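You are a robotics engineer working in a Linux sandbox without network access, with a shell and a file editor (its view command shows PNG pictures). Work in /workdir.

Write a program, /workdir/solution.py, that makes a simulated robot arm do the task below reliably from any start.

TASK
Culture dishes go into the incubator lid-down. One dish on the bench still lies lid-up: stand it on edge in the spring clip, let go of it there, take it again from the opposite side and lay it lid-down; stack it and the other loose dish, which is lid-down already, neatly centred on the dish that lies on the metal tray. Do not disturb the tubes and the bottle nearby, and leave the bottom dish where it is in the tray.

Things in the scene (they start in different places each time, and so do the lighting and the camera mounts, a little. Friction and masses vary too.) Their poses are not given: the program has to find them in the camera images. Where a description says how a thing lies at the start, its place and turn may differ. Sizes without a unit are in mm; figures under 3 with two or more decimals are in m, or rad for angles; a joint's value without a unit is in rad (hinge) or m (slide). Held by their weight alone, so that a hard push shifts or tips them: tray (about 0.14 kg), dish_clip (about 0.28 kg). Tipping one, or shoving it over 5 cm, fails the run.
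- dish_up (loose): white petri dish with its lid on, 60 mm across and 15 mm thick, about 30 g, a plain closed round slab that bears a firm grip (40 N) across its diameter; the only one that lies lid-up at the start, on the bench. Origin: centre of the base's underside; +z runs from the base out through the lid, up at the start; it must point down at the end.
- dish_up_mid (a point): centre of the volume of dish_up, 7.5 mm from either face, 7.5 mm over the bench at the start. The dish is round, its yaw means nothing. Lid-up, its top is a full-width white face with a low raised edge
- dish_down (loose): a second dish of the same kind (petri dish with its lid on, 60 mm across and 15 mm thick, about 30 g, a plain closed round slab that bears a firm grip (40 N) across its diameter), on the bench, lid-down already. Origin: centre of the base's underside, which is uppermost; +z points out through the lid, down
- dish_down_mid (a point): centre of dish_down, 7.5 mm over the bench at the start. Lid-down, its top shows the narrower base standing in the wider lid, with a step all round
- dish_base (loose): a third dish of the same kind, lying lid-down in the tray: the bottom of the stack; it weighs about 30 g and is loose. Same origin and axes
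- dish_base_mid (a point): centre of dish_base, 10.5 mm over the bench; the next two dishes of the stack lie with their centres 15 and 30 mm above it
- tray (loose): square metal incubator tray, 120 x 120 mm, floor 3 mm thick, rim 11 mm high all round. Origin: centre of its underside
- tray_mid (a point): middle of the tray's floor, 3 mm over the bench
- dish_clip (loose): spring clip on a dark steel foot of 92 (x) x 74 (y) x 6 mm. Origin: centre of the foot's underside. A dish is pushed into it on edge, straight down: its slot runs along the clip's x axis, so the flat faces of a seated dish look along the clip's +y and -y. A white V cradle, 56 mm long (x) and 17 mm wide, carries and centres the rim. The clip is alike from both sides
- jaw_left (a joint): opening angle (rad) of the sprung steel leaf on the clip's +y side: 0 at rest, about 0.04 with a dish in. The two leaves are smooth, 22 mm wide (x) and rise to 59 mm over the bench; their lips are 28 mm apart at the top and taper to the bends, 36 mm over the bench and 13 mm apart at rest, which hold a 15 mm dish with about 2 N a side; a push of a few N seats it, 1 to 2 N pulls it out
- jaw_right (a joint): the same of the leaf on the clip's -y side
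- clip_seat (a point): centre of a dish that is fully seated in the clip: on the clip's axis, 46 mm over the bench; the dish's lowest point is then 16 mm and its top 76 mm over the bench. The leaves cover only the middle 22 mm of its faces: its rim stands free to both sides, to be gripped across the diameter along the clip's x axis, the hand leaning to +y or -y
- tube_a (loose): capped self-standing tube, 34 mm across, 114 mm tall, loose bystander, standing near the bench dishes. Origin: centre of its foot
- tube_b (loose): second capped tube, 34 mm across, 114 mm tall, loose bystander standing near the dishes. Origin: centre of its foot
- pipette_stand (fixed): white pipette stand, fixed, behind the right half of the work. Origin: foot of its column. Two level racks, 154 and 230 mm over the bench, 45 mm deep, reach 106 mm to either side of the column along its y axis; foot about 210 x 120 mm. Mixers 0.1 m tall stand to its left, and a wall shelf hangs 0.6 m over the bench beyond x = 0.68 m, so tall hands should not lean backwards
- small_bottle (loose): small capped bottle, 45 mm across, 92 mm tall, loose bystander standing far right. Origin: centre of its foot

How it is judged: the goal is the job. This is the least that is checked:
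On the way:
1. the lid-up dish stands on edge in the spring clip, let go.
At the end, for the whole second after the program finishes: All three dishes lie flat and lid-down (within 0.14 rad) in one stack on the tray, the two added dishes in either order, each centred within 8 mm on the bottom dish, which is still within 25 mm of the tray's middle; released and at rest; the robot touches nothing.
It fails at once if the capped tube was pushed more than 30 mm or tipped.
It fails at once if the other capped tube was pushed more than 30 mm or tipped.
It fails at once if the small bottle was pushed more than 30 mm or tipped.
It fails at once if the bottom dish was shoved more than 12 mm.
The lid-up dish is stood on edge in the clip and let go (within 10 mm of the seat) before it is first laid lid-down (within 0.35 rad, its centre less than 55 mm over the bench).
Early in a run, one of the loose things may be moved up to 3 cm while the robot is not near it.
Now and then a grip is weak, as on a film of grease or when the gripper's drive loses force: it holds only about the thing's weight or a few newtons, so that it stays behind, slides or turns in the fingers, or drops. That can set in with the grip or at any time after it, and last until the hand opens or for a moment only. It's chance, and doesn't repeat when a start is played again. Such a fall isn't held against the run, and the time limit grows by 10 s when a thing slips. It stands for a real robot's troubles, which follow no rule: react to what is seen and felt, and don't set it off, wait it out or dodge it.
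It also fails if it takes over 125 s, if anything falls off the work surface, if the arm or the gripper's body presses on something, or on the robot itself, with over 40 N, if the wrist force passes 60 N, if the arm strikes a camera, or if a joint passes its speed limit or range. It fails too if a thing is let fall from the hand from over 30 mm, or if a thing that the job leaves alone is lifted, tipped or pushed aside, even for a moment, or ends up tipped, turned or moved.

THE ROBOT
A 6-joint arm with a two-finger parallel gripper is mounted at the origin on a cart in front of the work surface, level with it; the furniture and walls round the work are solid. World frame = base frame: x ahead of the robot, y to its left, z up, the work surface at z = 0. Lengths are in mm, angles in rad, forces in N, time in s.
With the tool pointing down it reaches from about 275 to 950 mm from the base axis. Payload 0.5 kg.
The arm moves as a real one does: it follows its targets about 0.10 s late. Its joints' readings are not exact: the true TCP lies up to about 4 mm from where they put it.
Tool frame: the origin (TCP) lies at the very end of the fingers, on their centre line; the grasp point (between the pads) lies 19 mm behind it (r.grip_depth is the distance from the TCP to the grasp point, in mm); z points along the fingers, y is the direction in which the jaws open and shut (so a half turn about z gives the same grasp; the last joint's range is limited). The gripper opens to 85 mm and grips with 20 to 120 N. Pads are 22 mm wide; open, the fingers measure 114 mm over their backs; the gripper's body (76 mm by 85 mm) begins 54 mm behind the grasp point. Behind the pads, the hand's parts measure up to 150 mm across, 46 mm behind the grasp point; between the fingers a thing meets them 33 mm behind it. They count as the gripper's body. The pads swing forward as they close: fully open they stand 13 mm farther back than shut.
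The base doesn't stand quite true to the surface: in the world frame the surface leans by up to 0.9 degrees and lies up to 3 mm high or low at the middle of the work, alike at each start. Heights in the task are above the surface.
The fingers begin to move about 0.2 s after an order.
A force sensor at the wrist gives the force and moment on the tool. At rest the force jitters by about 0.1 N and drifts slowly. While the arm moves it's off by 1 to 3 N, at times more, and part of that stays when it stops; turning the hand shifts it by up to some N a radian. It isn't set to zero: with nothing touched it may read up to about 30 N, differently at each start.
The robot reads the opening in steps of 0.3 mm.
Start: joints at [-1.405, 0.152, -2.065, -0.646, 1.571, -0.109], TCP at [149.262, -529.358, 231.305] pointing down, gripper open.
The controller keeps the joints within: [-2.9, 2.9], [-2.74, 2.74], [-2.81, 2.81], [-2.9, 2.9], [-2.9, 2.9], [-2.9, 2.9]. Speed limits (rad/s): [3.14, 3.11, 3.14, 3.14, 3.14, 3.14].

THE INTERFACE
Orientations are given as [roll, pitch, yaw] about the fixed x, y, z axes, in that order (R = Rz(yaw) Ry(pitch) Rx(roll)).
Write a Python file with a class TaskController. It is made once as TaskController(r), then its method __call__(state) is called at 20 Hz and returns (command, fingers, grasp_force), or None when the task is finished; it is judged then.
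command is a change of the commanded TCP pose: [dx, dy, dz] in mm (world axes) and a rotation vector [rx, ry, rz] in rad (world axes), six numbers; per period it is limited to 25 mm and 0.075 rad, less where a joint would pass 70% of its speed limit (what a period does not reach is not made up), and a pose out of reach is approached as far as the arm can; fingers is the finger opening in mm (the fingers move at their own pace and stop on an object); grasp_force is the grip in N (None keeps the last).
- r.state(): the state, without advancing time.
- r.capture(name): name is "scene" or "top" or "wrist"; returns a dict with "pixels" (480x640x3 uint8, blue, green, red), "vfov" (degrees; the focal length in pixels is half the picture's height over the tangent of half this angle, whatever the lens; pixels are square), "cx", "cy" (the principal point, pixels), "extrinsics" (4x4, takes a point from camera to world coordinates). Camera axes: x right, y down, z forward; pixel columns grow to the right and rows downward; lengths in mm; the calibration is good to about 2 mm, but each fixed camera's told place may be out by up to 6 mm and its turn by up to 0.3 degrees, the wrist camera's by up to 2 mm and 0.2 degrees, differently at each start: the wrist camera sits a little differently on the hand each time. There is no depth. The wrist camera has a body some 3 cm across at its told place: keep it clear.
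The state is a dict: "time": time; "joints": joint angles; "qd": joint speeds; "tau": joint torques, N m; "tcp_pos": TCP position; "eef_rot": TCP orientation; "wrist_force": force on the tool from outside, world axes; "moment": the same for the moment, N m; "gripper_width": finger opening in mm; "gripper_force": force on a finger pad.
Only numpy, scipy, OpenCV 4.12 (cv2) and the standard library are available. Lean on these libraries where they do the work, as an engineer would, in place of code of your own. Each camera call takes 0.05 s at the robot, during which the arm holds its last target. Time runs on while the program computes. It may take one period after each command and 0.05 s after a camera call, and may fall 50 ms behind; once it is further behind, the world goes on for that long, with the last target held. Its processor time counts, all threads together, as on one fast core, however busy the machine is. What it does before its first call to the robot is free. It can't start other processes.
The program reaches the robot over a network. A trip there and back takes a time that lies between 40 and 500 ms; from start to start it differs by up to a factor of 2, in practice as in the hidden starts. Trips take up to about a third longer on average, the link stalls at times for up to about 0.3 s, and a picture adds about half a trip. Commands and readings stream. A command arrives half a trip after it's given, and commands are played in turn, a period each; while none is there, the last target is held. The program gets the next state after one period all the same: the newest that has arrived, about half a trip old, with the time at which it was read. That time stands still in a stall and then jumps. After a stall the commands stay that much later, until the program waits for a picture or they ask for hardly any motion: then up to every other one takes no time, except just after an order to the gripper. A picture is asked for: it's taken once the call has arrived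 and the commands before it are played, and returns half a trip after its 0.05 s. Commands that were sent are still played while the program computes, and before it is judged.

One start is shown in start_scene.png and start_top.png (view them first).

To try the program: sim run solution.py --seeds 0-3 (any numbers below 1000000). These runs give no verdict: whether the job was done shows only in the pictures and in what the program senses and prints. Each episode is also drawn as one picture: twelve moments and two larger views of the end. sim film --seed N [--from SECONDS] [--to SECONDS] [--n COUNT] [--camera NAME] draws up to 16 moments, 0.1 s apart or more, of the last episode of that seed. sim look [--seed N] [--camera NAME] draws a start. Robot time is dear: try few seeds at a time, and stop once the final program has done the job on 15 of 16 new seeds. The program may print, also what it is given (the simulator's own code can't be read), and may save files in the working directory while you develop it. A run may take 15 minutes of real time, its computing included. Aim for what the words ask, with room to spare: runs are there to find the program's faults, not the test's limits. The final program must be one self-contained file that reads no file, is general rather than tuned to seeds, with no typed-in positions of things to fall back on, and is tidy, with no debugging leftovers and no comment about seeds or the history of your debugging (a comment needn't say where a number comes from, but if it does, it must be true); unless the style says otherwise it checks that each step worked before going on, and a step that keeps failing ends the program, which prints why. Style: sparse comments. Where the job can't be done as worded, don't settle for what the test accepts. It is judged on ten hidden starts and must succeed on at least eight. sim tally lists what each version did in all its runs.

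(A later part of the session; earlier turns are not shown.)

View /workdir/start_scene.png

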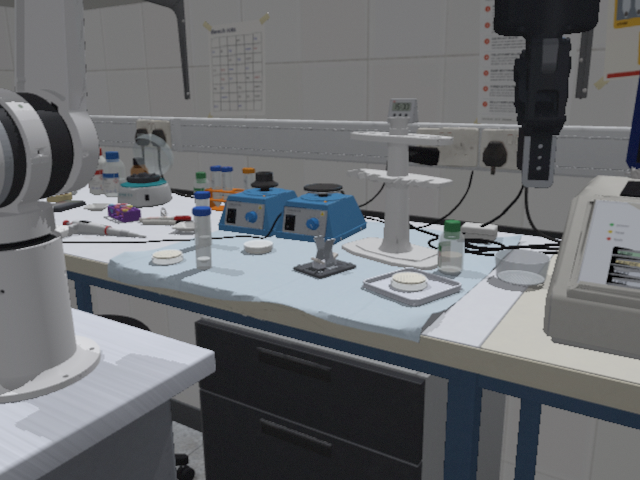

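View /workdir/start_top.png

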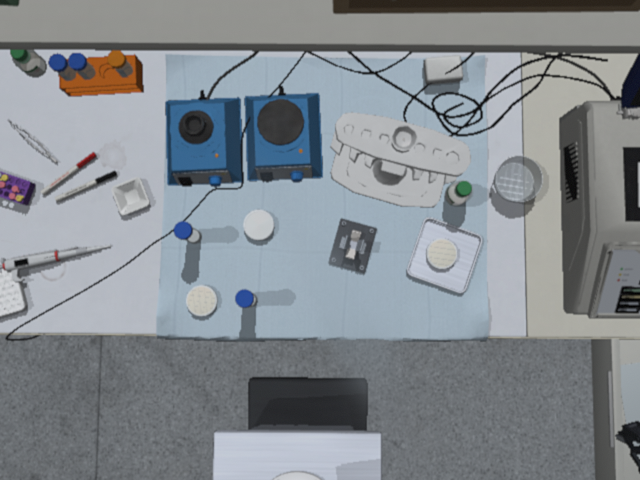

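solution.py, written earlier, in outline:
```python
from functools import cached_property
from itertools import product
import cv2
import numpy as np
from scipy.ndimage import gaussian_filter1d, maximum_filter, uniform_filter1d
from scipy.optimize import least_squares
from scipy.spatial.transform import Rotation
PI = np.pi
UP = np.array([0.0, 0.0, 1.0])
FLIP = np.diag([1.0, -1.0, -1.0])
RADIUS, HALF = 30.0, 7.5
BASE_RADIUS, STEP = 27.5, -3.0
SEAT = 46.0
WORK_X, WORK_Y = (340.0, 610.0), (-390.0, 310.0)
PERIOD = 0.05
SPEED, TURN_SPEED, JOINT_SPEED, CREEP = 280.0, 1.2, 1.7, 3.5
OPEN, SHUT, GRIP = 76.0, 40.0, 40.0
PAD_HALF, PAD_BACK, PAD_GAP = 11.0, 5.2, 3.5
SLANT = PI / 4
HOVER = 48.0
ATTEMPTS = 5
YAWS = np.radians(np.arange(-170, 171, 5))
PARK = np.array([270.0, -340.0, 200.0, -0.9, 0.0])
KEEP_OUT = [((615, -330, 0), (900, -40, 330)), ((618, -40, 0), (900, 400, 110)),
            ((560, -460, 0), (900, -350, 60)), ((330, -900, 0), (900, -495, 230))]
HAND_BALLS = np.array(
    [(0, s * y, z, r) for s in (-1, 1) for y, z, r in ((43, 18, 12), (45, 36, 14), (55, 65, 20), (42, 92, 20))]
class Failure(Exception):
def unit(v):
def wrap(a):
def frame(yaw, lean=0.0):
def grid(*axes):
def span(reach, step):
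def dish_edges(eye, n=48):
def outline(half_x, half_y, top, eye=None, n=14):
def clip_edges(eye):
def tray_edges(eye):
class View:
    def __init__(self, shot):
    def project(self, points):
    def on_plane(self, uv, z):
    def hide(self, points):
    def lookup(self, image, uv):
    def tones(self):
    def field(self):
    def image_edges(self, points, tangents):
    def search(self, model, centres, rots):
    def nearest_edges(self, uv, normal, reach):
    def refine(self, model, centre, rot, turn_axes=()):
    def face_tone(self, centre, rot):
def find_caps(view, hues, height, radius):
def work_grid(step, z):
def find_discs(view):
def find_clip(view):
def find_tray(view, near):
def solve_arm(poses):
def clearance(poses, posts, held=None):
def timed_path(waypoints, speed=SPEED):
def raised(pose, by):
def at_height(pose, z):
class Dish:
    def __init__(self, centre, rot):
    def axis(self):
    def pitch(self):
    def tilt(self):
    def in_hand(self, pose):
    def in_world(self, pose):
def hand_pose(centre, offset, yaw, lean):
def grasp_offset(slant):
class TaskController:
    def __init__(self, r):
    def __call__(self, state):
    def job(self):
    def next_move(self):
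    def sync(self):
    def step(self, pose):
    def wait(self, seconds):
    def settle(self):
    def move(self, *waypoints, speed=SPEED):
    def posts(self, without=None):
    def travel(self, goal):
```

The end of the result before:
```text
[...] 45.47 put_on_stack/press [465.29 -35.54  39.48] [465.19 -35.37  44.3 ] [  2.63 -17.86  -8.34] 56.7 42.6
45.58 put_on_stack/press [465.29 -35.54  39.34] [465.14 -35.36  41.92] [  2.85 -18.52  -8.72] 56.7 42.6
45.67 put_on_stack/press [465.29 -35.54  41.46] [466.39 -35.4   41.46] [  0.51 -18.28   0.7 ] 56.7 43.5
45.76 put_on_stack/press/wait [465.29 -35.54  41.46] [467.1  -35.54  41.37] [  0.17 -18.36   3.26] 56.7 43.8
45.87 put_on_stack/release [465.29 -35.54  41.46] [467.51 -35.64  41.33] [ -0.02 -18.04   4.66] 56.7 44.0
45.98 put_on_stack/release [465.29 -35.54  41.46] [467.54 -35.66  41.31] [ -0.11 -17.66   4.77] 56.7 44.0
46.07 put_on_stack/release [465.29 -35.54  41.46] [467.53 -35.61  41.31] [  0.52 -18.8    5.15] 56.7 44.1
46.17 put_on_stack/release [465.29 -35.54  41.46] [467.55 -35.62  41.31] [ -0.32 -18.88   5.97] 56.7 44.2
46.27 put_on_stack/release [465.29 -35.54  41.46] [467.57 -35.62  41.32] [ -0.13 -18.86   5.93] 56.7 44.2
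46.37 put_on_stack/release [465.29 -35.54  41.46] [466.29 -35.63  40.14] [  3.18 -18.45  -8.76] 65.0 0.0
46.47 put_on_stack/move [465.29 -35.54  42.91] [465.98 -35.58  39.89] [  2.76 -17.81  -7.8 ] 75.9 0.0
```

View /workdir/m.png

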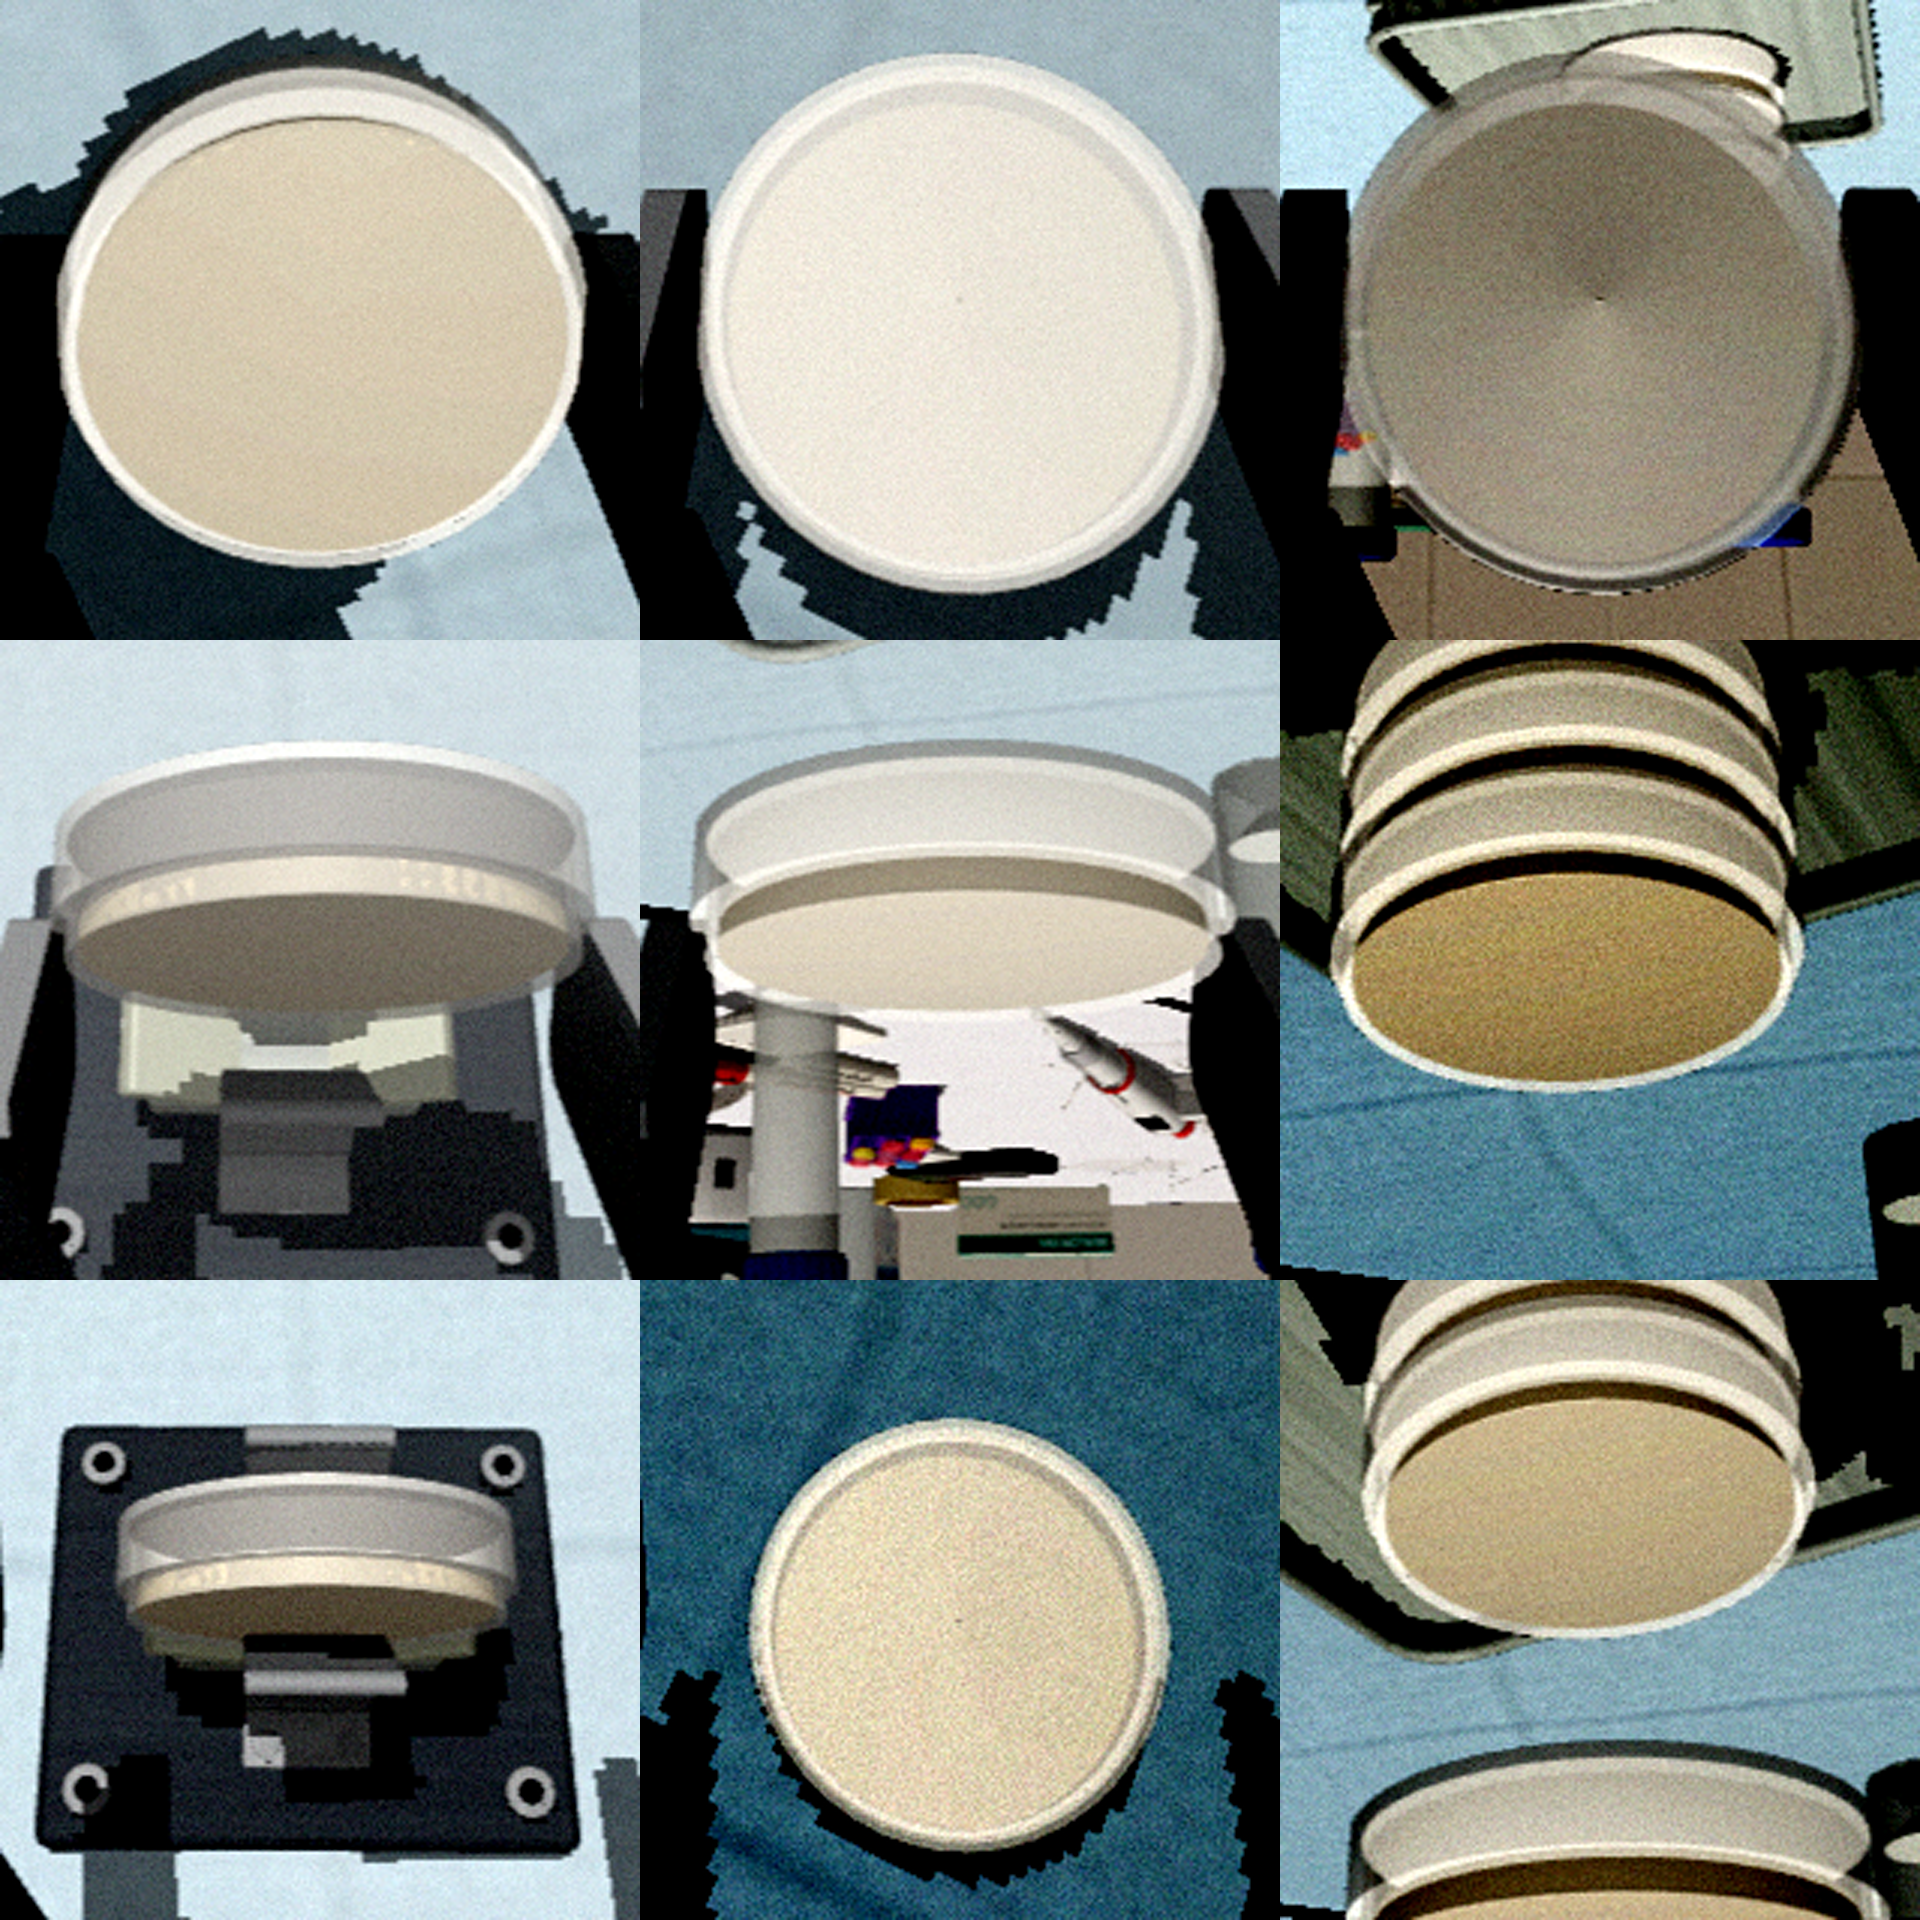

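```bash
cd /workdir; cat > cal.py <<'E'
import pickle,glob
from solution import *
np.set_printoptions(precision=2,suppress=True,linewidth=170)
log,pics,fits=pickle.load(open('d/run_1799219469_497.pkl','rb'))
_,pp=pickle.load(open(glob.glob('d/probe*')[0],'rb'))
def held(i):
    c=pics[i]; d=Dish(*c['held']).in_world(c['pose']); return d.centre,d.rot
I=np.eye(3); E=fits[[f[0] for f in fits].index(13)+1][2]
obs=[(pics[1],[561.5,62.8,5],FLIP),(pics[3],[561.5,62.8,5],FLIP),(pics[4],*held(4)),(pics[5],[457.7,-49.3,8],FLIP),(pics[5],*held(5)),(pics[6],[458.4,-48.9,24],FLIP),
(pics[7],[472,196,6],I),(pics[9],[472,196,6],I),(pics[10],*held(10)),(pics[11],*held(11)),(pics[13],E[1],E[2]),(pics[14],*held(14)),(pics[15],*held(15)),(pics[15],[462,-46,23],FLIP),(pics[16],[465,-46,38],FLIP),
(pp[3],[491,-75,10],FLIP),(pp[4],[491,-75,10],FLIP),(pp[8],[491,-75,10],FLIP),(pp[7],[491,-75,10],FLIP),(pp[4],[440,181,7],FLIP),(pp[5],[440,181,7],FLIP),(pp[6],[440,181,7],FLIP),(pp[6],[527,151,7],I),(pp[16],[527,151,7],I)]
G=np.array([29.2,7.5,30,-3,26.8,-7.5,26.8,6.5,26.8,-3.])
def model(eye,G=None,ids=False,n=72):
    G=globals()['G'] if G is None else G
    a=np.arange(n)*2*PI/n; ring=np.c_[np.cos(a),np.sin(a),0*a]; P=[];T=[];K=[]
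    for k in range(4):
        r,h=G[2*k:2*k+2]; p=ring*r+UP*h; d=unit(eye-p); facing=(d*ring).sum(1)
        if k==0: v=(d[:,2]>0)|(facing>0)
        if k==1: v=(d[:,2]<-.5)|(facing>-0.15)
        if k==2: v=(d[:,2]<0)|(facing>0.5)
        if k==3: v=(d[:,2]>0)|(facing>0.3)
        P.append(p[v]);T.append(np.cross(UP,ring)[v]);K+=[k]*v.sum()
    return (np.vstack(P),np.vstack(T),np.array(K)) if ids else (np.vstack(P),np.vstack(T))
V=[View(o[0]) for o in obs]; C=[];RR=[]
for v,o in zip(V,obs):
    s,c,R=v.search(model,np.array(o[1])+grid(span(8,1),span(8,1),span(6,2)),[o[2]]); s,c,R=v.refine(model,c,R); C.append(c);RR.append(R)
for it in range(8):
    rows=[];rhs=[];W=[];N=3*len(V)+8
    for i,(v,c,R) in enumerate(zip(V,C,RR)):
        p,t,k=model((v.eye-c)@R,ids=True); rad=unit(p*[1,1,0])@R.T; p=p@R.T+c
        uv,nr=v.image_edges(p,t@R.T); off,w=v.nearest_edges(uv,nr,2)
        d=lambda m:((v.project(p+.1*m)-uv)*nr).sum(1)*10
        J=np.zeros((len(p),N))
        for j in range(3): J[:,3*i+j]=d(I[j])
        J[np.arange(len(p)),3*len(V)+2*k]=d(rad); J[np.arange(len(p)),3*len(V)+2*k+1]=d(R[:,2])
        rows.append(J);rhs.append(off);W.append(w/(1+(off/.5)**2))
    def con(J,r,w): rows.append(J[None]);rhs.append([r]);W.append([w])
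    J=np.zeros(N);J[3*len(V)+5]=1;con(J,0,1e5)
    for a,b in((0,1),(6,7),(15,16),(17,18),(19,20)):
        for j in range(3): J=np.zeros(N);J[3*a+j]=1;J[3*b+j]=-1;con(J,C[b][j]-C[a][j],30)
    J=np.vstack(rows);r=np.concatenate(rhs);w=np.concatenate(W)
    x=np.linalg.solve(J.T*w@J+.01*np.eye(N),J.T*w@r)*1.3
    for i in range(len(V)): C[i]=C[i]+x[3*i:3*i+3]
    G[:8]+=x[-8:]; print(G)
out=[]
for i,(v,c,R) in enumerate(zip(V,C,RR)):
    s,c,R=v.refine(model,c,R); print(i,round(s,2),c,c-obs[i][1])
    u=v.project(c).astype(int); o=u-105; M=np.float32([[3,0,-3*o[0]],[0,3,-3*o[1]]])
    im=cv2.warpAffine(cv2.convertScaleAbs(v.pixels,alpha=2,beta=-130),M,(630,630),flags=cv2.INTER_CUBIC)
    for q in (v.project(model((v.eye-c)@R)[0]@R.T+c)-o)*3: cv2.circle(im,tuple(np.int32(q*16)),16,(0,0,255),-1,cv2.LINE_AA,4)
    out.append(im)
out=[out[i] for i in(1,2,7,8,9,10,11,12,14)]
cv2.imwrite('m.png',np.vstack([np.hstack(out[i:i+3]) for i in range(0,9,3)]))
E
python3 cal.py
```

View /workdir/m.png

```text
[29.14  7.36 29.88 -3.21 26.75 -7.5  26.61  6.48 26.8  -3.  ]
[29.12  7.28 29.81 -3.4  26.74 -7.5  26.49  6.46 26.8  -3.  ]
[29.09  7.21 29.75 -3.57 26.72 -7.5  26.4   6.42 26.8  -3.  ]
[29.09  7.14 29.71 -3.7  26.71 -7.5  26.34  6.37 26.8  -3.  ]
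[29.11  7.08 29.68 -3.8  26.7  -7.5  26.32  6.32 26.8  -3.  ]
[29.16  7.02 29.67 -3.88 26.7  -7.5  26.34  6.27 26.8  -3.  ]
[29.24  6.95 29.68 -3.95 26.71 -7.5  26.4   6.22 26.8  -3.  ]
[29.32  6.88 29.68 -4.   26.72 -7.5  26.46  6.17 26.8  -3.  ]
0 0.96 [563.12  62.54   5.3 ] [ 1.62 -0.26  0.3 ]
1 0.77 [563.4   62.21   6.41] [ 1.9  -0.59  1.41]
2 0.77 [562.32  63.76  23.73] [0.85 0.95 1.75]
3 1.0 [458.04 -49.03   7.69] [ 0.34  0.27 -0.31]
4 0.48 [403.36 -16.55  76.47] [-0.79  2.2   2.97]
5 1.0 [458.81 -48.58  22.54] [ 0.41  0.32 -1.46]
6 0.75 [471.55 196.83   7.44] [-0.45  0.83  1.44]
7 0.89 [472.3  196.8    7.78] [0.3  0.8  1.78]
8 0.74 [473.7  196.93  26.86] [1.33 0.97 3.89]
9 0.64 [ 495.53 -232.99  105.97] [ 1.53 -4.99  1.97]
10 0.76 [ 503.37 -235.73   45.39] [0.39 0.52 4.6 ]
11 0.71 [ 503.5  -238.6    94.65] [ 0.52 -2.35 -1.14]
12 0.72 [459.92 -49.72  81.79] [ 1.5  -0.84 -1.86]
13 0.69 [461.45 -50.74  24.52] [-0.55 -4.74  1.52]
14 0.73 [464.19 -51.07  39.05] [-0.81 -5.07  1.05]
15 0.77 [494.34 -81.87   7.14] [ 3.34 -6.87 -2.86]
16 0.71 [494.33 -81.67   7.26] [ 3.33 -6.67 -2.74]
17 0.8 [494.83 -81.53   7.1 ] [ 3.83 -6.53 -2.9 ]
18 0.68 [495.1  -81.29   7.23] [ 4.1  -6.29 -2.77]
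19 0.79 [442.99 184.34   3.93] [ 2.99  3.34 -3.07]
20 0.92 [442.64 185.27   2.02] [ 2.64  4.27 -4.98]
21 0.84 [443.5  185.63   4.82] [ 3.5   4.63 -2.18]
22 0.73 [534.97 151.06   6.7 ] [ 7.97  0.06 -0.3 ]
23 0.74 [532.71 148.03   7.99] [ 5.71 -2.97  0.99]
```

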